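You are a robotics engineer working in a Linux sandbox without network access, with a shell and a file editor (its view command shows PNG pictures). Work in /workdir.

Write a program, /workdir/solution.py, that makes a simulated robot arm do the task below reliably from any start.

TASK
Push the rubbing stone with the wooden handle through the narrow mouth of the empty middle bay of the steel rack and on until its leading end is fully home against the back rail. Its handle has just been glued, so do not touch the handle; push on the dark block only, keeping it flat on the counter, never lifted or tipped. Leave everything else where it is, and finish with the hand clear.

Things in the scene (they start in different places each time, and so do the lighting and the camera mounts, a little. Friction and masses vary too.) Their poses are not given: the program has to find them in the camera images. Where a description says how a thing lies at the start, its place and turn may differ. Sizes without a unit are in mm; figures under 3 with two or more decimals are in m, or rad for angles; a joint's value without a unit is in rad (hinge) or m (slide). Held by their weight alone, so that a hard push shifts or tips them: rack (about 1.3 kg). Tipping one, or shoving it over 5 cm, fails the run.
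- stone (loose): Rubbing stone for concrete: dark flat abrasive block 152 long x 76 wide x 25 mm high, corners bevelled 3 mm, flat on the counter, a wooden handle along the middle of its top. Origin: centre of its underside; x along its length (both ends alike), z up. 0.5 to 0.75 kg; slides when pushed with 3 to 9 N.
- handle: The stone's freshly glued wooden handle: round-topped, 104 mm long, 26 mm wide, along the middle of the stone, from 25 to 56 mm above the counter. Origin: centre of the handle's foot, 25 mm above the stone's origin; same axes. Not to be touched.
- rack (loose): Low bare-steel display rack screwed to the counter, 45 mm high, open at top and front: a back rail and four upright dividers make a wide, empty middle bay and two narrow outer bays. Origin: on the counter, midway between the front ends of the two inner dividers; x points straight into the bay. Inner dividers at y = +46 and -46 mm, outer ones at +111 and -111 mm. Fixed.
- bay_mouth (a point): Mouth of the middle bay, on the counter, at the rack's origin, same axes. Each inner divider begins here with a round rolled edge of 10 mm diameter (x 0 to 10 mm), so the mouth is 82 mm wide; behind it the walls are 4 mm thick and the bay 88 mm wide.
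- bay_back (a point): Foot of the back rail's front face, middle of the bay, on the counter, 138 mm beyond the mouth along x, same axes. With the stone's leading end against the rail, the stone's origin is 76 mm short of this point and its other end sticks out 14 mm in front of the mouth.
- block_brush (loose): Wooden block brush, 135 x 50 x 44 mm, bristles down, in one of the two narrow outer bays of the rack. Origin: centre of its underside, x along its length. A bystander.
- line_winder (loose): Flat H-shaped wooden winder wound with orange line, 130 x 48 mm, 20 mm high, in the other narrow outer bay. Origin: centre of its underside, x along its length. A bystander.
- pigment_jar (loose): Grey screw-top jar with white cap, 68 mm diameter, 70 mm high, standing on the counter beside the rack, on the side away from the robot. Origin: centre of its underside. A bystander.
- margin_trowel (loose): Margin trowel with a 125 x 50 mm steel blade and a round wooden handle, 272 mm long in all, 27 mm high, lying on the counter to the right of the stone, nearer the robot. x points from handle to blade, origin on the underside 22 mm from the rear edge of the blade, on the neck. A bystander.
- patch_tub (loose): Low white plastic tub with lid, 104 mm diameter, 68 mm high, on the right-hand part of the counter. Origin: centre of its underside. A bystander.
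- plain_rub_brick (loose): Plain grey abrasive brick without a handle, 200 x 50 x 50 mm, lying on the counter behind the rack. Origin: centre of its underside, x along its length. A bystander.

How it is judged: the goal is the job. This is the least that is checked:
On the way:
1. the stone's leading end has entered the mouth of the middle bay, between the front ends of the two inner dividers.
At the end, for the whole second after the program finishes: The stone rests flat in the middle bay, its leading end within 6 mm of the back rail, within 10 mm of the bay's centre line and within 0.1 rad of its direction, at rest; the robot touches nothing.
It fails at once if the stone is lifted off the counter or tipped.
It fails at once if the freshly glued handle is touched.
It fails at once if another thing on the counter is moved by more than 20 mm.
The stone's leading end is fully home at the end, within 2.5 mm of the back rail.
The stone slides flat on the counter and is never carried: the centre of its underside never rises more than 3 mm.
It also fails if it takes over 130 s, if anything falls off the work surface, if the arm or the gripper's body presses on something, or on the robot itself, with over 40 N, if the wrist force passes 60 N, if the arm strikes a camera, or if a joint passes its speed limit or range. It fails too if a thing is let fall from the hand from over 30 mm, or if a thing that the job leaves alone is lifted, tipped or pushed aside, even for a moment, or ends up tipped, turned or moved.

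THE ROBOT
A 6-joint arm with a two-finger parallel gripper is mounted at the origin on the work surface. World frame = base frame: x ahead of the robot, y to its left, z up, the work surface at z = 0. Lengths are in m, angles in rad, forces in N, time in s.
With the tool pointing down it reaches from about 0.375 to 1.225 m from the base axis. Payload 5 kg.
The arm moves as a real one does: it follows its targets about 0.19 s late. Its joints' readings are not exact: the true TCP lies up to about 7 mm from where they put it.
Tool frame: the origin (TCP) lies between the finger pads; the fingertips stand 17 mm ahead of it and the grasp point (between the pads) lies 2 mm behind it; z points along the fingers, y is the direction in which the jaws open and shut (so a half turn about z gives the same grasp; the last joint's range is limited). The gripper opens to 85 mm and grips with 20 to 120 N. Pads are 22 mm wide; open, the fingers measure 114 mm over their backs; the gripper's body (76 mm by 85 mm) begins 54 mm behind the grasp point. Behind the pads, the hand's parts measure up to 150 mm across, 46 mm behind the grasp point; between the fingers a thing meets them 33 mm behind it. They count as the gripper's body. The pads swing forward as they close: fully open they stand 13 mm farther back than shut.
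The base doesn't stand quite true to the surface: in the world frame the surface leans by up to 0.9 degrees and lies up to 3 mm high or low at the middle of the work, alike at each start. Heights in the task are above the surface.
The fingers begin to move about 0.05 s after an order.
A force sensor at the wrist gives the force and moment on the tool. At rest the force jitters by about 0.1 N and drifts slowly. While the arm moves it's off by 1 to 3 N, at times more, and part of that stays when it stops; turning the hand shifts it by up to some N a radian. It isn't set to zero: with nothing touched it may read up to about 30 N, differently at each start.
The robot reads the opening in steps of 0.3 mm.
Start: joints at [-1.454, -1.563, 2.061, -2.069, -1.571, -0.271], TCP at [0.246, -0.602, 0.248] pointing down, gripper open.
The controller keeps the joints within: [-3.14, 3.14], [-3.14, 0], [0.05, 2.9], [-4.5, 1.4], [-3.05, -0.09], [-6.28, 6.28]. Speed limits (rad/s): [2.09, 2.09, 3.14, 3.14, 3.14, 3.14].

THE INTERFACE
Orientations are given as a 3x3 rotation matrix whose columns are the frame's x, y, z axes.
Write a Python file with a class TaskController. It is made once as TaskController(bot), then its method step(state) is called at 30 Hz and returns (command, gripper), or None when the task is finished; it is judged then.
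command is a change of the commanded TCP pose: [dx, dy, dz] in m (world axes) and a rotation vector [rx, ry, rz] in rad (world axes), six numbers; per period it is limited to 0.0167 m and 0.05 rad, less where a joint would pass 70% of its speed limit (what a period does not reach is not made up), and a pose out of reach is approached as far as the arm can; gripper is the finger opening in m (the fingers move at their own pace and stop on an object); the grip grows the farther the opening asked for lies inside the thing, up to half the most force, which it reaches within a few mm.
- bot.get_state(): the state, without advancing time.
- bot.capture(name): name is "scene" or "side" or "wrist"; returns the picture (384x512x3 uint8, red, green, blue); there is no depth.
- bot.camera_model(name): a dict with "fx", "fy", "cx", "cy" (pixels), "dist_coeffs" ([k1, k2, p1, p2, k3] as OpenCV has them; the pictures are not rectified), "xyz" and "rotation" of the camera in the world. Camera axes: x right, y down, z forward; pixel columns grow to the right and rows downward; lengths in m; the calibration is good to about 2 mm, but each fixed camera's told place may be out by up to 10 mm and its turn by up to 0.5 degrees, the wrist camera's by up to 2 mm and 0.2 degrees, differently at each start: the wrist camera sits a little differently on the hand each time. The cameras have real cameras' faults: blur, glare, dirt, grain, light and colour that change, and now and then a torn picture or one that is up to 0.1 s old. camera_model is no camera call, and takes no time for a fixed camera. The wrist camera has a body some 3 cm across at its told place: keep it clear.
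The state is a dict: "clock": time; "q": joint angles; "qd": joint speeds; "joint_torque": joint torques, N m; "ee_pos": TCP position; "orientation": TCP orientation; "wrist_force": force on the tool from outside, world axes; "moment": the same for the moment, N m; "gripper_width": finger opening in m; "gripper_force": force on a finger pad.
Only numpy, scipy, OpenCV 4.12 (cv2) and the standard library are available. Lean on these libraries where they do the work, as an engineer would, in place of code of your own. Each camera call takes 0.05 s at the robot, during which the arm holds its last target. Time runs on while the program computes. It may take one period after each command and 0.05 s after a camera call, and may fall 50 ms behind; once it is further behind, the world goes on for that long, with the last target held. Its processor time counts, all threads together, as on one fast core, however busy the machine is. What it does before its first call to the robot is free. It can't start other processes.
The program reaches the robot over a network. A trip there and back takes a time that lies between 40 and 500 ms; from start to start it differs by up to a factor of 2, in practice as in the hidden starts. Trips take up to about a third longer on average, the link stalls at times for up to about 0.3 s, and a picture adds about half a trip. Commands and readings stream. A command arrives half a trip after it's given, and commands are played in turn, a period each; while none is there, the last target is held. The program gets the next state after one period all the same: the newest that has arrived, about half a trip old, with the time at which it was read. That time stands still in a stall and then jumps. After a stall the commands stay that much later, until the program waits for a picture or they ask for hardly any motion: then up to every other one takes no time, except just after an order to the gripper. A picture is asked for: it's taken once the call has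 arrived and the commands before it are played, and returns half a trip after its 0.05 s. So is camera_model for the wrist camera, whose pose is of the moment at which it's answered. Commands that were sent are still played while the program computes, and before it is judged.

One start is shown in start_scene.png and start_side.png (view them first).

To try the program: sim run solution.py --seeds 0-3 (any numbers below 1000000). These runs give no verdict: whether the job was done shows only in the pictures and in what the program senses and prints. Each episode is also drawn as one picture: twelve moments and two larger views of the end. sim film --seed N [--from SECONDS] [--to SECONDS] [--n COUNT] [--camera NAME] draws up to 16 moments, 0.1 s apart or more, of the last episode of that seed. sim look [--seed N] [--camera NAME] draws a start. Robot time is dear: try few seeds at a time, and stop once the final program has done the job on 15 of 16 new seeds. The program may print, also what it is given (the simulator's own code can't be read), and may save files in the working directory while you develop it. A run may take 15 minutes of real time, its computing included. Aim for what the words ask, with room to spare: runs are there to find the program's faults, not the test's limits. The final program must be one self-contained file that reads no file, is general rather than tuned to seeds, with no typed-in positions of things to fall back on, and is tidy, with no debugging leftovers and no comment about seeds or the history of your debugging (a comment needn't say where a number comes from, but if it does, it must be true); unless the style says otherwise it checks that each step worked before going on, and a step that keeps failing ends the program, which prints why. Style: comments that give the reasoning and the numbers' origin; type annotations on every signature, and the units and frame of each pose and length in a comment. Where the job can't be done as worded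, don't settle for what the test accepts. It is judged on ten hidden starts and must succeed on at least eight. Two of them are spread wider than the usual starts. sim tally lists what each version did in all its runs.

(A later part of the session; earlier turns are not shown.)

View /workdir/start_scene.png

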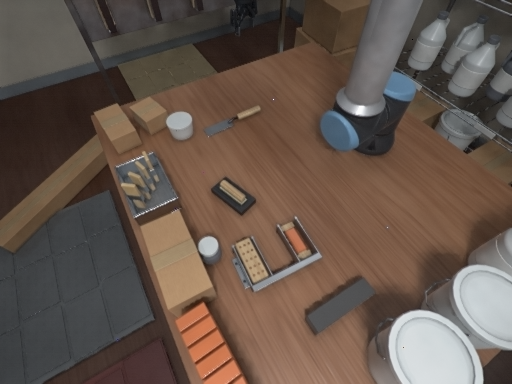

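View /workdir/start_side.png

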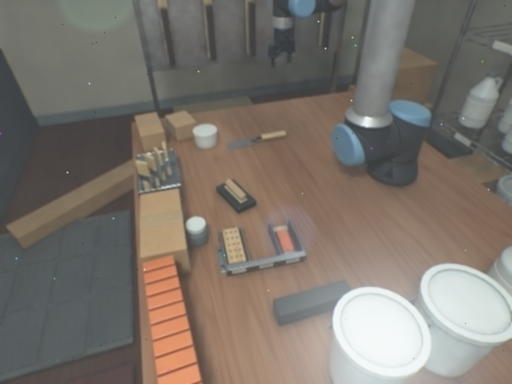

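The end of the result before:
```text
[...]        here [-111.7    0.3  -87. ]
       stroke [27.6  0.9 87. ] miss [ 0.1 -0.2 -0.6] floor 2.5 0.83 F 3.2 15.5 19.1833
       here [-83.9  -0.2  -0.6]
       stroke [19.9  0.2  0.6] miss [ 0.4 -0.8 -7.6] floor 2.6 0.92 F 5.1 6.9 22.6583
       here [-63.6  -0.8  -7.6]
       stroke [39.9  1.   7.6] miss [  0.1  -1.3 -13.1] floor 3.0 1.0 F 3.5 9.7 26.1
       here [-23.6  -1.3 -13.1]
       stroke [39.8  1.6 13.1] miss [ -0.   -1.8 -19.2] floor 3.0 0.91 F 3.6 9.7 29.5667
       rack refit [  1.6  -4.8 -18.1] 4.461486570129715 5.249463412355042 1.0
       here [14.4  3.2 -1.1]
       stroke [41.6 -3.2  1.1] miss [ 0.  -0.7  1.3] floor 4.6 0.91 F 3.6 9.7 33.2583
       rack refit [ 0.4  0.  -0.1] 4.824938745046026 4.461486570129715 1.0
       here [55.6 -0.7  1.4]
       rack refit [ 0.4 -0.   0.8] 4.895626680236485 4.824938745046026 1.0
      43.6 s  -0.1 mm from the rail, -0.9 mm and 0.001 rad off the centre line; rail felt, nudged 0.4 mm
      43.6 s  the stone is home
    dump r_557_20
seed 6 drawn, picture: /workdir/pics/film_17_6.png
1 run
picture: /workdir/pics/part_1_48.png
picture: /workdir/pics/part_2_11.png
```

```bash
cd /workdir; sed -i 's/\[0,.007,0\]/[0,.013,0]/' fault.py; sim run fault.py --seeds 6 | grep -v '  gap' | cut -c1-200
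```

View /workdir/pics/part_1_48.png

View /workdir/pics/part_2_11.png

```text
seed 6: ran (75.23 s, 0.86 s of it while the program computed)
  peaks (forces smoothed over 0.04 s; joint_speed as a share of its limit): {'wrist_N': 4.66, 'joint_speed': 0.38}
  printed:
       8.5 s  stone at -137.8, 10.0 mm, -0.168 rad from the mouth; pushing its rear end
       goal [-84.   0.   0.] 0.0 floors 3.123864029382681 5.974620794282494 [0.6 0.  1.5] 1.0 1.0
       shift [ 0.2  0.3 -1.5] -0.725157381927452 1.0
       here [-137.8   -3.  -170. ]
       stroke [26.7  3.2 72.2] miss [-0.7 -0.2 -2.4] floor 2.4 1.0 F 2.6 15.5 16.3583
       here [-111.6   -3.5 -100.2]
       stroke [27.4  3.4 70.1] miss [ 0.2 -0.3 -0.5] floor 2.5 0.98 F 3.2 15.5 19.1833
       here [-83.9  -2.2 -30.5]
      20.1 s  the stone was off line or caught; looking again
      25.4 s  stone at -84.0, 10.7 mm, -0.030 rad from the mouth; pushing its left side
       goal [-84.    0.7  -9.6] -0.0026349991873166334 floors 3.36674269935831 6.039732842266464 [0.6 0.  1.5] 1.0 1.0
       shift [-0.9 -0.4  0.9] 1.040718514800313 0.98
       stroke [ 0.1 -6.  11.4] miss [ 0.  -0.2  2.4] floor 4.6 0.99 F 3.2 15.5 34.0167
       stroke [ 0.  -3.8  5.3] miss [ 0.1 -0.   1.9] floor 4.6 0.98 F 3.5 15.5 36.2167
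      40.7 s  stone at -83.8, 0.6 mm, -0.008 rad from the mouth; pushing its rear end
       goal [-84.   0.   0.] 0.0 floors 3.6513311137223656 6.039732842266464 [0.6 0.  1.5] 1.0 1.0
       shift [ 0.1  0.5 -0.2] -0.9845170631069093 1.0
       here [-83.8   0.6  -8.3]
       stroke [19.8 -0.5  8.3] miss [-0.1 -0.1 -1. ] floor 2.7 1.0 F 2.8 7.3 49.5
       here [-64.1  -0.1  -1. ]
       stroke [40.   0.1  1. ] miss [-0.2 -0.4 -1.5] floor 3.0 0.98 F 3.0 7.3 52.975
       here [-24.3  -0.4  -1.5]
       stroke [40.1  0.4  1.5] miss [ 0.3 -0.6 -2.5] floor 3.8 0.97 F 3.0 7.3 56.5083
       rack refit [-0.4 -0.  -1. ] 4.4917640363125875 5.055215779159554 1.0
       here [16.5 -0.6 -1.6]
       stroke [39.5  0.6  1.6] miss [ 0.6 -0.7 -0.2] floor 4.9 0.92 F 3.0 7.3 60.075
       rack refit [ 0.4 -0.  -0.3] 4.770550781002629 4.4917640363125875 1.0
       here [56.2 -0.6  0.1]
       rack refit [ 0.6  0.2 -1.6] 4.84157290000918 4.770550781002629 1.0
      70.1 s  0.0 mm from the rail, -0.8 mm and 0.003 rad off the centre line; rail felt, nudged 0.6 mm
      70.1 s  the stone is home
    dump r_557_20
seed 6 drawn, picture: /workdir/pics/film_18_6.png
1 run
```

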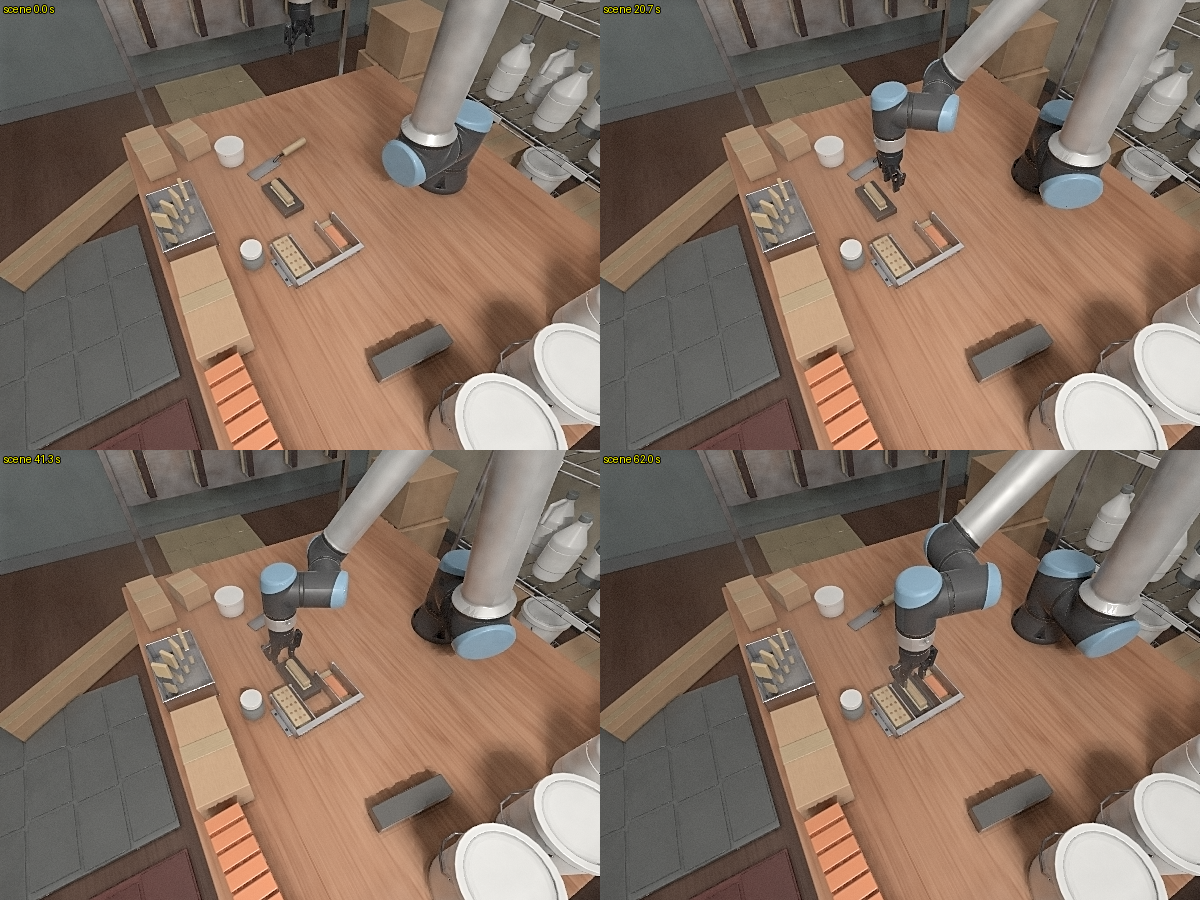

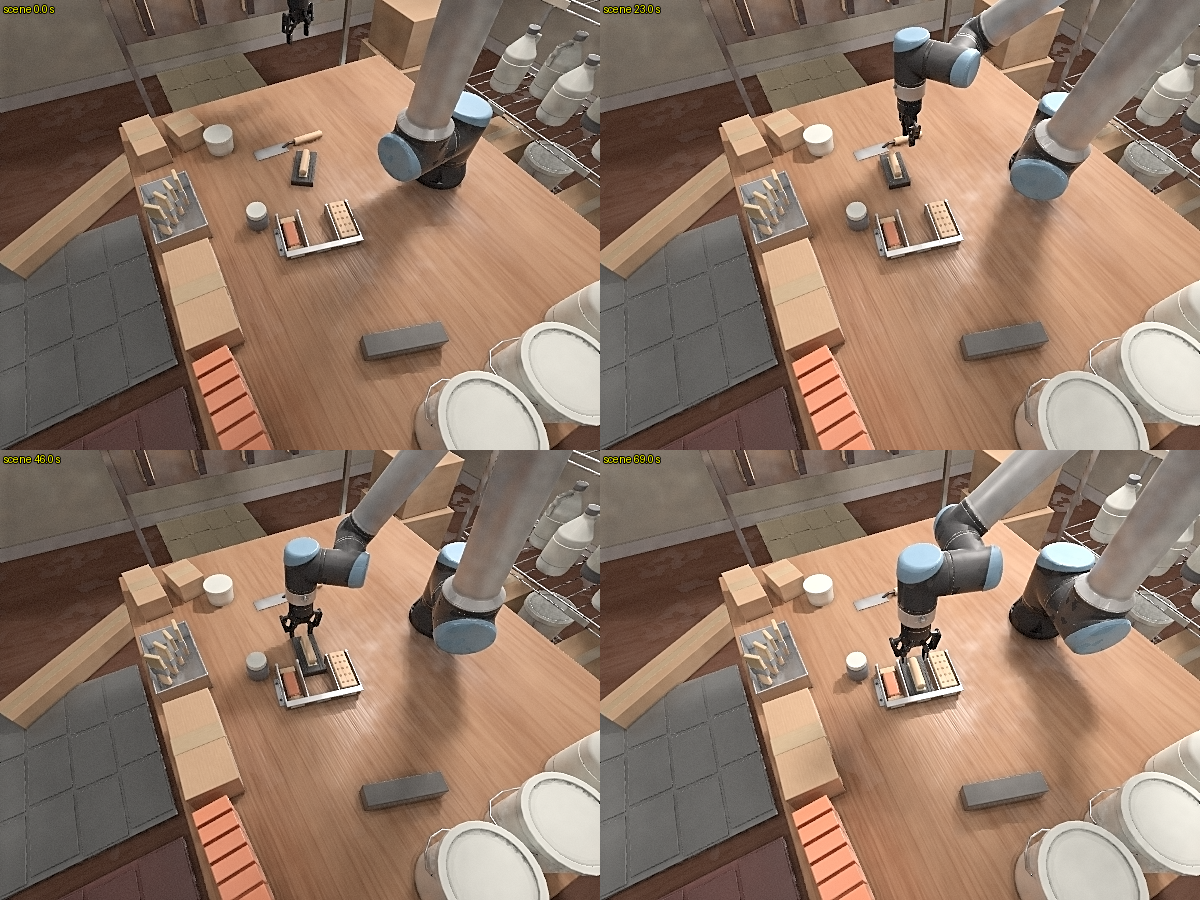

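```bash
cd /workdir; cat p1.py p2.py p3.py | grep -v '#DBG' > solution.py; awk 'length>110{print FILENAME": "FNR": "length}' solution.py; cat solution.py
```

```text
solution.py: 274: 113
solution.py: 375: 111
solution.py: 502: 114
solution.py: 530: 115
solution.py: 557: 118
solution.py: 711: 114
solution.py: 757: 115
solution.py: 796: 112
solution.py: 845: 112
solution.py: 854: 119
solution.py: 879: 119
solution.py: 881: 114
solution.py: 885: 111
solution.py: 886: 112
solution.py: 899: 115
"""Push the rubbing stone into the middle bay of the rack, with two fingertips on its dark block.

Method
  1. The scene camera finds stone and rack roughly; the wrist camera then fits their edges.
  2. The half-open fingers make a two-point pusher. Within a cone of motions such a pusher
     carries the stone along as if fixed to it (stable pushing, Lynch and Mason 1996). A search
     picks pushes inside that cone: on the long sides where needed, and last on the rear end.
  3. Each push goes in short strokes, and a picture after each stroke corrects the next.
  4. The last millimetres are crept until the rail is felt, and a picture checks the result.

Conventions: lengths in m, angles in rad, forces in N, times in s. A "pose" is a planar
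(x, y, yaw) array; each use names its frame. The hand always points down, and its pose is that
of the TCP with the yaw of the tool's x axis, which is the push direction and the camera's side.
"""
from __future__ import annotations

from dataclasses import dataclass
from typing import Any, Callable, Generator, Optional

import cv2
import numpy as np
from scipy.ndimage import gaussian_filter1d, map_coordinates
from scipy.optimize import least_squares
from scipy.spatial.transform import Rotation

Array = np.ndarray
Steps = Generator[Array, None, Any]  # yields one command per period, may return a result

# Sizes from the task description (m).
STONE_HALF_LENGTH, STONE_HALF_WIDTH, STONE_HEIGHT = 0.076, 0.038, 0.025
OUTLINE_HEIGHT = STONE_HEIGHT - 0.003  # seen from above, the block ends at the foot of its bevel
HANDLE_HALF_LENGTH, HANDLE_HALF_WIDTH = 0.052, 0.013
HANDLE_SHOULDER = 0.024  # above the block: the handle's 31 mm less half of its round top
RACK_HEIGHT, BAY_DEPTH, WALL_HALF, POST_RADIUS = 0.045, 0.138, 0.002, 0.005
DIVIDERS_Y = (-0.111, -0.046, 0.046, 0.111)  # rack frame
JAR_RADIUS, JAR_HEIGHT, TUB_RADIUS, TUB_HEIGHT = 0.034, 0.070, 0.052, 0.068
TROWEL_LENGTH, TROWEL_HEIGHT, BLADE_LENGTH, BLADE_HALF_WIDTH = 0.272, 0.027, 0.125, 0.025
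PAD_HALF = 0.011  # from the tool axis to the pushing side of the pads, along tool x
RAIL_WIDTH = 0.020  # the rail's top, as the wrist pictures show it
NECK_LENGTH = 0.035  # between the trowel's blade and grip, likewise
POST_TOP_RADIUS = 0.0045  # the flat top of a rolled edge, likewise
HOME_X = BAY_DEPTH - STONE_HALF_LENGTH  # the stone's origin when home, rack frame


class Failure(Exception):
    """A step that cannot be completed; the message says why."""


# ---------------------------------------------------------------- planar geometry
# All of these broadcast over leading axes.

def wrap(angle: Array | float, period: float = 2 * np.pi) -> Array | float:
    """The equivalent angle (rad) nearest to zero."""
    return (angle + period / 2) % period - period / 2


def compose(a: Array, b: Array) -> Array:
    """Pose b, given in the frame of pose a, expressed in a's parent frame."""
    a, b = np.asarray(a, float), np.asarray(b, float)
    c, s = np.cos(a[..., 2]), np.sin(a[..., 2])
    return np.stack([a[..., 0] + c * b[..., 0] - s * b[..., 1],
                     a[..., 1] + s * b[..., 0] + c * b[..., 1], a[..., 2] + b[..., 2]], -1)


def relative(a: Array, b: Array) -> Array:
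    """Pose b expressed in the frame of pose a; both are given in one frame."""
    a, b = np.asarray(a, float), np.asarray(b, float)
    return compose(a * [0, 0, -1], b - a * [1, 1, 0])


def twist_between(a: Array, b: Array) -> Array:
    """The constant twist (m, m, rad; a's frame) that takes pose a along an arc to pose b."""
    step = relative(a, b)
    half = step[..., 2] / 2
    chord = compose(step * [0, 0, -0.5], step)[..., :2]
    return np.concatenate([chord / np.sinc(half / np.pi)[..., None], step[..., 2:]], -1)


def along(a: Array, twist: Array) -> Array:
    """The pose reached from pose a by a twist given in a's frame."""
    half = twist * [0, 0, 0.5]
    chord = twist * [1, 1, 0] * np.sinc(half[..., 2:] / np.pi)
    return compose(a, compose(half, chord + half))


def tip_reach(opening: float) -> float:
    """How far the fingertips stand ahead of the TCP (m) at a finger opening (m).

    17 mm when shut and 13 mm less when fully open; the pads swing on an arc, hence the square.
    """
    return 0.017 - 0.013 * (opening / 0.085) ** 2


# ---------------------------------------------------------------- pictures

@dataclass
class Picture:
    """A picture with the model of the camera that took it."""
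    rgb: Array
    model: dict[str, Any]  # as bot.camera_model gives it, world frame
    tool: Optional[tuple[Array, Array]] = None  # wrist only: TCP position (m), rotation; world
    opening: float = 0.0  # wrist only: finger opening (m)

    def project(self, points: Array) -> Array:
        """Pixels (column, row) of world points (m). Both lenses have radial distortion only."""
        m = self.model
        local = (points - m["xyz"]) @ m["rotation"]
        plane = local[..., :2] / np.maximum(local[..., 2:], 1e-3)
        r2 = np.sum(plane ** 2, -1, keepdims=True)
        k1, k2, _, _, k3 = m["dist_coeffs"]
        return plane * (1 + r2 * (k1 + r2 * (k2 + r2 * k3))) * [m["fx"], m["fy"]] + [m["cx"], m["cy"]]

    def sees(self, points: Array) -> Array:
        """Which world points (m) are inside the picture and not behind the fingers."""
        pixels = self.project(points)
        seen = np.all((pixels > 3) & (pixels < np.array(self.rgb.shape[1::-1]) - 4), -1)
        if self.tool is None:
            return seen
        position, rotation = self.tool
        eye = (self.model["xyz"] - position) @ rotation  # tool frame
        rays = (points - self.model["xyz"]) @ rotation
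        # Where each ray crosses the plane of the pads' near side, and of their far side.
        run = np.maximum(-rays[..., :1], 1e-6)
        near, far = (eye + rays * (eye[0] - x) / run for x in (PAD_HALF, -PAD_HALF))
        past_tips = near[..., 2] > tip_reach(self.opening) + 0.003
        between = (np.abs(far[..., 1]) < self.opening / 2 - 0.004) & (near[..., 2] > -0.020)
        outside = (np.abs(near[..., 1]) > self.opening / 2 + 0.025) & (near[..., 2] > -0.015)
        return seen & (past_tips | between | outside)

    def woodness(self) -> Array:
        """High on reddish wood, low on the dark neutral block; a ratio, so shadows barely show."""
        red, _, blue = cv2.split(np.log(self.rgb.astype(np.float32) + 20))
        return red - 0.7 * blue

    def steelness(self) -> Array:
        """High on bluish bare steel and on white, low on wood."""
        red, _, blue = cv2.split(self.rgb.astype(np.float32))
        return blue - 0.6 * red

    def yellowness(self) -> Array:
        """High on pale wood; lower on the reddish counter, on steel and on white."""
        red, green, blue = cv2.split(np.log(self.rgb.astype(np.float32) + 20))
        return green - 0.5 * red - 0.4 * blue


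# ---------------------------------------------------------------- coarse search

def stone_pattern(x: Array, y: Array, slant: Array) -> Array:
    """Woodness expected at (x, y) (m, stone frame) in the plane of the block's top.

    What stands above or below that plane shifts by `slant` (m per m of height) in an oblique view.
    """
    def box(half_x: float, half_y: float, height: float) -> Array:
        """Where a box shows that reaches `height` (m) up or down from the plane."""
        return np.any([(np.abs(x - h * slant[0]) < half_x) & (np.abs(y - h * slant[1]) < half_y)
                       for h in np.linspace(0, height, 4)], 0)

    return 1.0 * (~box(STONE_HALF_LENGTH, STONE_HALF_WIDTH, -STONE_HEIGHT)
                  | box(HANDLE_HALF_LENGTH, HANDLE_HALF_WIDTH, HANDLE_SHOULDER))


def rack_pattern(x: Array, y: Array, _slant: Array) -> Array:
    """Steelness expected at (x, y) (m, from the middle of the bay, rack axes) on the rack's top."""
    x = x + BAY_DEPTH / 2
    off_divider = np.min([np.abs(y - middle) for middle in DIVIDERS_Y], 0)
    walls = (off_divider < 1.5 * WALL_HALF) & (x > 0) & (x < BAY_DEPTH)
    posts = np.hypot(x - POST_RADIUS, off_divider) < POST_RADIUS
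    rail = (x >= BAY_DEPTH) & (x < BAY_DEPTH + RAIL_WIDTH) & (np.abs(y) < DIVIDERS_Y[-1])
    return 1.0 * (walls | posts | rail)


def blade_pattern(x: Array, y: Array, _slant: Array) -> Array:
    """Steelness expected at (x, y) (m, from the middle of the trowel's blade, x along it)."""
    return 1.0 * ((np.abs(x) < BLADE_LENGTH / 2) & (np.abs(y) < BLADE_HALF_WIDTH))


def grip_pattern(x: Array, y: Array, _slant: Array) -> Array:
    """Yellowness expected at (x, y) (m, as for the blade, x away from the trowel's grip)."""
    return 1.0 * ((x > BLADE_LENGTH / 2 - TROWEL_LENGTH) & (x < -BLADE_LENGTH / 2 - NECK_LENGTH)
                  & (np.abs(y) < TROWEL_HEIGHT / 2))


def search(picture: Picture, image: Array, pattern: Callable[[Array, Array, Array], Array],
           size: float, centre: Array, span: float, yaws: Array, cell: float,
           allowed: Optional[Callable[[Array], Array]] = None) -> tuple[Array, float]:
    """Match a pattern, of half-size `size` (m), in a top view of one channel of a picture.

    The view has cells of `cell` (m), lies level through `centre` (m, world), and is searched to
    `span` (m) each way. `allowed` may rule out world poses. Returns the best world pose and its
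    normalised correlation.
    """
    rim, reach = round(size / cell), round(span / cell)
    offsets = np.arange(-rim - reach, rim + reach + 1) * cell
    grid = centre + np.stack([*np.meshgrid(offsets, offsets), np.zeros((len(offsets),) * 2)], -1)
    seen = picture.sees(grid).astype(np.float32)
    view = cv2.remap(image, picture.project(grid).astype(np.float32), None, cv2.INTER_LINEAR)

    def band_pass(a: Array, valid: Array) -> Array:
        """Drop grain, and light that varies over more than a third of the pattern."""
        fine, broad = (cv2.GaussianBlur(a * valid, (0, 0), s) / (cv2.GaussianBlur(valid, (0, 0), s) + 1e-6)
                       for s in (0.8, rim / 3))
        return (fine - broad) * valid

    view = band_pass(view, seen)
    view += np.float32(0.01 * view.std() * (np.indices(view.shape).sum(0) % 2))  # no 0/0 where unseen
    middles = grid[rim:-rim, rim:-rim] * [1, 1, 0]
    near = np.arange(-rim, rim + 1) * cell
    patch = np.stack([*np.meshgrid(near, near), np.zeros((len(near),) * 2)], -1)
    sight = centre - picture.model["xyz"]
    best_pose, best_score = middles[reach, reach], -1.0
    for yaw in yaws:
        local = relative([0, 0, yaw], patch)
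        slant = relative([0, 0, yaw], sight / -sight[2])
        template = pattern(local[..., 0], local[..., 1], slant).astype(np.float32)
        scores = cv2.matchTemplate(view, band_pass(template, np.ones_like(template)), cv2.TM_CCOEFF_NORMED)
        if allowed is not None:
            scores[~allowed(middles + [0, 0, yaw])] = -1.0
        _, score, _, (column, row) = cv2.minMaxLoc(scores)
        if score > best_score:
            best_pose, best_score = middles[row, column] + [0, 0, yaw], score
    return best_pose, best_score


def spot_stone(picture: Picture, centre: Array, span: float, yaws: Array,
               cell: float) -> tuple[Array, float]:
    """The stone's rough world pose, within `span` (m) of `centre` (m, world x, y), and its score."""
    return search(picture, picture.woodness(), stone_pattern, 0.104, np.r_[centre, STONE_HEIGHT],
                  span, yaws, cell)


def spot_rack(picture: Picture, stone: Array, centre: Array, span: float, yaws: Array,
              cell: float) -> tuple[Array, float]:
    """Rough world pose of the rack whose bay is near `centre` (m, world x, y), and its score."""
    def opens_towards_stone(middles: Array) -> Array:
        """The stone (world pose) lies outside the bay, within 45 degrees of straight ahead."""
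        ahead = relative(middles, stone)
        return (ahead[..., 0] < -BAY_DEPTH) & (np.abs(ahead[..., 1]) < -ahead[..., 0])

    middle, score = search(picture, picture.steelness(), rack_pattern, 0.145,
                           np.r_[centre, RACK_HEIGHT], span, yaws, cell, opens_towards_stone)
    return compose(middle, [-BAY_DEPTH / 2, 0, 0]), score


def spot_bystanders(picture: Picture, rack: Array, stone: Array) -> Array:
    """Discs that cover the jar, tub and trowel, given world poses of rack and stone in this picture.

    Rows are (x, y, radius, height) in m, rack frame. What is not made out is left out.
    """
    def beside_rack(poses: Array) -> Array:
        """Clear of the outer dividers and level with the rack."""
        local = relative(rack, poses)
        return (np.abs(local[..., 1]) > DIVIDERS_Y[-1] + JAR_RADIUS) & (np.abs(local[..., 0]) < BAY_DEPTH)

    def behind_stone(poses: Array) -> Array:
        """Farther from the rack than the stone's rear end."""
        return relative(rack, poses)[..., 0] < relative(rack, stone)[0] - STONE_HALF_LENGTH

    def grip_off_tub(blades: Array) -> Array:
        """The grip of a trowel with its blade here would be well clear of the discs found so far."""
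        grips = relative(rack, compose(blades, [BLADE_LENGTH - TROWEL_LENGTH, 0, 0]))[..., None, :2]
        return np.all(np.linalg.norm(grips - np.reshape(discs, (-1, 4))[:, :2], axis=-1) > 2 * TUB_RADIUS, -1)

    discs: list[list[float]] = []
    for radius, height, near, allowed in ((JAR_RADIUS, JAR_HEIGHT, rack, beside_rack),
                                          (TUB_RADIUS, TUB_HEIGHT, stone, behind_stone)):
        lid, score = search(picture, picture.steelness(), lambda x, y, _: 1.0 * (np.hypot(x, y) < radius),
                            1.5 * radius, np.r_[near[:2], height], 0.55, np.zeros(1), 0.004, allowed)
        if score > 0.7:
            discs.append([*relative(rack, lid)[:2], radius, height])
    blade, score = search(picture, picture.steelness(), blade_pattern, 0.085, np.r_[stone[:2], 0.0], 0.5,
                          np.radians(np.arange(0, 180, 5)), 0.005, behind_stone)
    if score > 0.7:
        # The blade is the surest to find; the grip then lies at one of its ends.
        blade, _ = search(picture, picture.yellowness(), grip_pattern, 0.22, np.r_[blade[:2], TROWEL_HEIGHT / 2],
                          0.01, blade[2] + np.radians([-5, 0, 5, 175, 180, 185]), 0.005, grip_off_tub)
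        for x in np.arange(BLADE_LENGTH / 2 - BLADE_HALF_WIDTH, BLADE_LENGTH / 2 - TROWEL_LENGTH, -0.015):
            on_blade = x > BLADE_HALF_WIDTH - BLADE_LENGTH / 2  # which lies flat
            size = (BLADE_HALF_WIDTH, 0.0) if on_blade else (TROWEL_HEIGHT / 2, TROWEL_HEIGHT)
            discs.append([*relative(rack, compose(blade, [x, 0, 0]))[:2], *size])
    return np.reshape(discs, (-1, 4))
< truncated lines 296-686 >
...the target for `duration` (s)."""
        for _ in range(round(duration / PERIOD)):
            yield np.zeros(6)

    def back_off(self, distance: float) -> Steps:
        """Draw the hand straight back by `distance` (m)."""
        yield from self.move(compose(self.hand[:3], [-distance, 0, 0]), self.hand[3])

    def leave(self) -> Steps:
        """Back off before rising, so that the pads cannot rub the stone upwards."""
        if self.hand[3] < HOVER_HEIGHT:
            yield from self.back_off(STANDOFF)
            yield from self.move(self.hand[:3], HOVER_HEIGHT)

    def pose_error(self) -> Array:
        """Commanded less reported TCP pose: position (m) and rotation vector (rad), world axes."""
        turn = Rotation.from_matrix(tool_rotation(self.hand[2]) @ self.state["orientation"].T)
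        return np.r_[self.hand[[0, 1, 3]] - self.state["ee_pos"], turn.as_rotvec()]

    def settle(self) -> Steps:
        """Wait until the readings show the hand at its target."""
        for _ in range(3):
            for _ in range(60):  # 2 s: the longest trip, a stall and the arm's lag fit twice
                yield np.zeros(6)
                error = self.pose_error()
                if np.linalg.norm(error[:3]) < 0.0002 and np.linalg.norm(error[3:]) < 0.001:
                    return
            for _ in range(15):  # motion that a period did not reach is lost, so send it again
                yield error / 15
        raise Failure("the hand does not reach its target")

    # ------------------------------------------------------------ looking

    def wrist_picture(self) -> Steps:
        """A wrist picture with the hand at rest and touching nothing; also zeroes the force."""
        yield from self.settle()
        rgb = self.bot.capture("wrist")
        self.state = self.bot.get_state()
        self.force_zero = self.state["wrist_force"]
        position, rotation = self.state["ee_pos"], self.state["orientation"]
        model = dict(self.wrist_model, xyz=position + rotation @ self.mount[0], rotation=rotation @ self.mount[1])
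        return Picture(rgb, model, (position, rotation), self.state["gripper_width"])

    def measure(self, what: str, fit: Callable[[Picture], Fix]) -> Steps:
        """Fit a thing in a wrist picture; return the Fix and the Picture."""
        for _ in range(4):
            picture = yield from self.wrist_picture()
            fix = fit(picture)
            if fix.support > GOOD_SUPPORT:
                return fix, picture
            self.report(f"poor view of the {what}; trying from a little farther back")
            yield from self.back_off(0.006)  # moves the hand's shadow and any dirt off the edges
        raise Failure(f"the wrist camera cannot make out the {what}")

    def find_roughly(self) -> tuple[Array, Array, Array]:
        """World poses of stone and rack, and the bystanders' discs, from a fixed camera."""
        for name in ("scene", "scene", "side"):
            picture = Picture(self.bot.capture(name), self.bot.camera_model(name))
            # Searched: the arm's reach in front of it, then all round the stone.
            stone, stone_score = spot_stone(picture, np.array([0.65, 0.0]), 0.5,
                                            np.radians(np.arange(0, 180, 7.5)), 0.005)
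            rack, rack_score = spot_rack(picture, stone, stone[:2], 0.38,
                                         np.radians(np.arange(-180, 180, 5)), 0.005)
            if stone_score > 0.68 and rack_score > 0.45:  # between what the things and clutter score
                stone[2] = rack[2] + wrap(stone[2] - rack[2], np.pi)  # x towards the rack
                return stone, rack, spot_bystanders(picture, rack, stone)
        raise Failure("the fixed cameras do not show the stone and the rack")

    def survey_rack(self, rough: Array, stone: Array) -> Steps:
        """The rack's Fix from above, given rough world poses of it and of the stone."""
        def fit(picture: Picture) -> Fix:
            pose, _ = spot_rack(picture, stone, compose(rough, [BAY_DEPTH / 2, 0, 0])[:2], 0.03,
                                rough[2] + np.radians(np.arange(-9, 9.1, 1.5)), 0.002)
            return fit_rack(picture, Fix(pose, 0.0), 0.01)

        # The view lies 0 to 0.135 m ahead of the TCP, and some 0.05 m more behind it.
        yield from self.move(compose(rough, [0.025, 0, 0]), LOOK_HEIGHT)
        return (yield from self.measure("rack", fit))[0]

    def survey_stone(self, rough: Array, rack: Fix) -> Steps:
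        """The stone's Fix from above, given its rough world pose.

        The hand is turned and as high as for the rack, so errors of the mount and of the joints
        are alike in both and drop out of their difference.
        """
        def fit(picture: Picture) -> Fix:
            pose, _ = spot_stone(picture, rough[:2], 0.04, rough[2] + np.radians(np.arange(-20, 20.1, 2.5)), 0.002)
            return fit_stone(picture, Fix(pose, 0.0), 0.01)

        yield from self.move(compose(np.r_[rough[:2], rack.pose[2]], [-0.045, 0, 0]), LOOK_HEIGHT)
        return (yield from self.measure("stone", fit))[0]

    # ------------------------------------------------------------ pushing

    def push_height(self, stone: Fix) -> float:
        """World TCP height (m) for pushing the stone."""
        return stone.floor + TIP_HEIGHT + tip_reach(OPENING)

    def engage(self, push: Push, stone: Fix, rack: Fix) -> Steps:
        """Bring the fingers down beside the face; return stone and rack as seen from there."""
        spot = compose(stone.pose, push.face.contact(push.offset, STANDOFF))
        yield from self.move(spot, HOVER_HEIGHT)
        yield from self.settle()
        self.force_zero = self.state["wrist_force"]
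        if not (yield from self.move(spot, self.push_height(stone), 0.09, lambda: abs(self.load()[2]) > 8.0)):
            yield from self.move(spot, HOVER_HEIGHT)
            raise Failure(f"something is in the way at the stone's {push.face.name}")
        near, _ = yield from self.measure("stone", lambda picture: fit_stone(picture, stone, 0.003))
        # The stone has not moved, so its seeming shift is this view's error, and the rack's too.
        shift = (near.pose - stone.pose) * [1, 1, 0]
        return near, Fix(rack.pose + shift, rack.floor + near.floor - stone.floor)

    def stroke(self, push: Push, stone: Fix, twist: Array, speed: float, at_rack: bool = False) -> Steps:
        """Push the stone by a twist (stone frame) at a mean `speed` (m/s), let go, and look.

        Returns its new Fix, the picture, and whether it slid without meeting anything.
        """
        contact = push.face.contact(push.offset, self.pad_gap)
        height = self.push_height(stone)
        # The rack weighs about two stones, so catching on it about triples the force learnt in the
        # open. The added 2 N allow for the sensor's error in motion.
        limit = 1.5 * (self.sliding_force if at_rack and self.sliding_force else SLIDING_FORCES[1]) + 2.0
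        self.peak_force = 0.0
        yield from self.move(compose(stone.pose, contact), height, 0.025)
        if (yield from self.follow(lambda u: np.r_[compose(along(stone.pose, u * twist), contact), height],
                                   max(push.face.travel(twist) / speed, 0.4), lambda: self.peak_force > limit)):
            yield from self.hold(2 * ARM_LAG)  # or the arm would turn back before it has arrived
        farthest = self.hand[:3]
        yield from self.back_off(RELEASE)
        expected = Fix(compose(farthest, relative(contact, np.zeros(3))), stone.floor)
        moved, picture = yield from self.measure("stone", lambda picture: fit_stone(picture, expected, 0.001))
        free = self.peak_force <= limit
        if free and push.face.travel(relative(stone.pose, moved.pose)) > 0.002:
            touch = relative(compose(moved.pose, push.face.contact(push.offset)), farthest)
            self.pad_gap = float(np.clip(-touch[0], -0.004, 0.004))
            self.sliding_force = max(self.sliding_force, np.clip(self.peak_force, *SLIDING_FORCES))
        return moved, picture, free

    def push_side(self, push: Push, stone: Fix, rack: Fix) -> Steps:
        """Carry out a push on a long side; return the stone's last Fix."""
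        stone, rack = yield from self.engage(push, stone, rack)
        for count in range(5):
            twist = twist_between(relative(rack.pose, stone.pose), push.goal)
            travel = push.face.travel(twist)
            if travel < 0.0007:
                break
            # The first stroke stops well short, to leave the next one something to correct with.
            share = min(0.6 if count == 0 else 1.0, 0.045 / travel)
            stone, _, free = yield from self.stroke(push, stone, within_grip(push, share * twist), 0.03)
            if not free or share == 1.0:
                break
        yield from self.leave()
        return stone

    def push_home(self, push: Push, stone: Fix, rack: Fix) -> Steps:
        """Push on the rear end until the stone is home; return its last Fix and whether it is."""
        stone, rack = yield from self.engage(push, stone, rack)
        short_of_home = HOME_X - CREEP_DISTANCE
        for _ in range(12):
            here = relative(rack.pose, stone.pose)
            at_rack = here[0] >= ENTRY_X - 0.003
            if not at_rack:  # on the way to the mouth
                twist, speed = twist_between(here, push.goal), 0.03
                twist /= np.ceil(twist[0] / 0.040)
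            elif here[0] < ENTRY_X + 0.012:  # through the mouth, slowly
                if not will_enter(here):
                    break
                twist, speed = twist_between(here, [ENTRY_X + 0.020, 0, 0]), 0.012
            elif here[0] < short_of_home - 0.0015:  # along the bay
                remaining = short_of_home - here[0]
                twist = twist_between(here, [here[0] + remaining / np.ceil(remaining / 0.045), 0, 0])
                speed = 0.025
            else:
                return (yield from self.seat(stone, rack)), True
            stone, picture, free = yield from self.stroke(push, stone, within_grip(push, twist), speed, at_rack)
            rack = self.refit_rack(picture, rack)
            if not free:
                break
        yield from self.leave()
        return stone, False

    def refit_rack(self, picture: Picture, rack: Fix) -> Fix:
        """The rack afresh if this low picture shows its mouth, as it does near the end."""
        posts = compose(rack.pose, [(0, y, 0) for y in DIVIDERS_Y[1:3]]) * [1, 1, 0] + [0, 0, rack.floor + RACK_HEIGHT]
        if not picture.sees(posts).all():
            return rack
        fix = fit_rack(picture, rack, 0.003)
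        return fix if fix.support > GOOD_SUPPORT else rack

    def creep(self, stone: Fix, distance: float) -> Steps:
        """Push the stone on very slowly, by at most `distance` (m); return whether it met the rail."""
        start, height = compose(stone.pose, REAR.contact(0.0, self.pad_gap)), self.push_height(stone)
        yield from self.move(start, height, 0.01)
        sliding = []  # forces (N) from when the pads are surely on the stone, 1 mm in
        for commanded in np.arange(0, distance, CREEP_SPEED * PERIOD):
            yield self.command(np.r_[compose(start, [commanded, 0, 0]), height])
            if relative(start, self.state["ee_pos"])[0] > 0.001:
                sliding.append(self.load()[0])
            # The rack gives way at a few N, so the rail shows only as a step over the sliding force.
            if len(sliding) > 15 and min(sliding[-3:]) > 1.3 * np.median(sliding) + 0.8:
                return True
        return False

    def seat(self, stone: Fix, rack: Fix) -> Steps:
        """Creep the last millimetres and check the result in a picture; return the stone's Fix."""
        for _ in range(3):
            gap = HOME_X - relative(rack.pose, stone.pose)[0]
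            felt = yield from self.creep(stone, gap + 0.0015)
            expected = Fix(compose(self.hand[:3], relative(REAR.contact(0.0, self.pad_gap), np.zeros(3))), stone.floor)
            yield from self.back_off(RELEASE)
            stone, picture = yield from self.measure("stone", lambda picture: fit_stone(picture, expected, 0.001))
            before, rack = rack, self.refit_rack(picture, rack)
            nudge = relative(before.pose, rack.pose)[0]
            x, y, yaw = relative(rack.pose, stone.pose)
            self.report(f"{1000 * (HOME_X - x):.1f} mm from the rail, {1000 * y:.1f} mm and {yaw:.3f} rad off "
                        f"the centre line; rail {'felt' if felt else 'not felt'}, nudged {1000 * nudge:.1f} mm")
            # Of the 2.5 mm allowed; the picture alone is good to about 1 mm.
            if HOME_X - x < (0.0015 if felt else 0.0008):
                return stone
        raise Failure("the stone does not go fully home")

    # ------------------------------------------------------------ the job

    def do_job(self) -> Steps:
        """Look, then push and look again until the stone is home."""
        # The mount is rigid, so it is asked for once; that saves a trip with each picture.
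        self.wrist_model = self.bot.camera_model("wrist")
        position, rotation = self.state["ee_pos"], self.state["orientation"]
        self.mount = (rotation.T @ (self.wrist_model["xyz"] - position), rotation.T @ self.wrist_model["rotation"])

        rough_stone, rough_rack, bystanders = self.find_roughly()
        rack = yield from self.survey_rack(rough_rack, rough_stone)
        rough_stone = compose(rack.pose, relative(rough_rack, rough_stone))
        planner = Planner(rack.pose, bystanders)
        while self.state["clock"] < TIME_LIMIT - TIME_FOR_LAST_PUSH:
            stone = yield from self.survey_stone(rough_stone, rack)
            here = relative(rack.pose, stone.pose)
            push = planner.next_push(here)
            self.report(f"stone at {1000 * here[0]:.1f}, {1000 * here[1]:.1f} mm, {here[2]:.3f} rad from the "
                        f"mouth; pushing its {push.face.name}")
            if push.face is REAR:
                stone, home = yield from self.push_home(push, stone, rack)
                if home:
                    return
                self.report("the stone was off line or caught; looking again")
                rack = yield from self.survey_rack(rack.pose, rough_stone)  # it may have been shoved
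            else:
                stone = yield from self.push_side(push, stone, rack)
            rough_stone = stone.pose
        raise Failure("the stone is not lined up with the bay in time")

    def run(self) -> Steps:
        """The job, which ends with the hand clear whether or not it worked."""
        try:
            yield from self.do_job()
            self.report("the stone is home")
        except Failure as failure:
            self.report(f"giving up: {failure}")
        yield from self.leave()
        yield from self.hold(2 * ARM_LAG)
```

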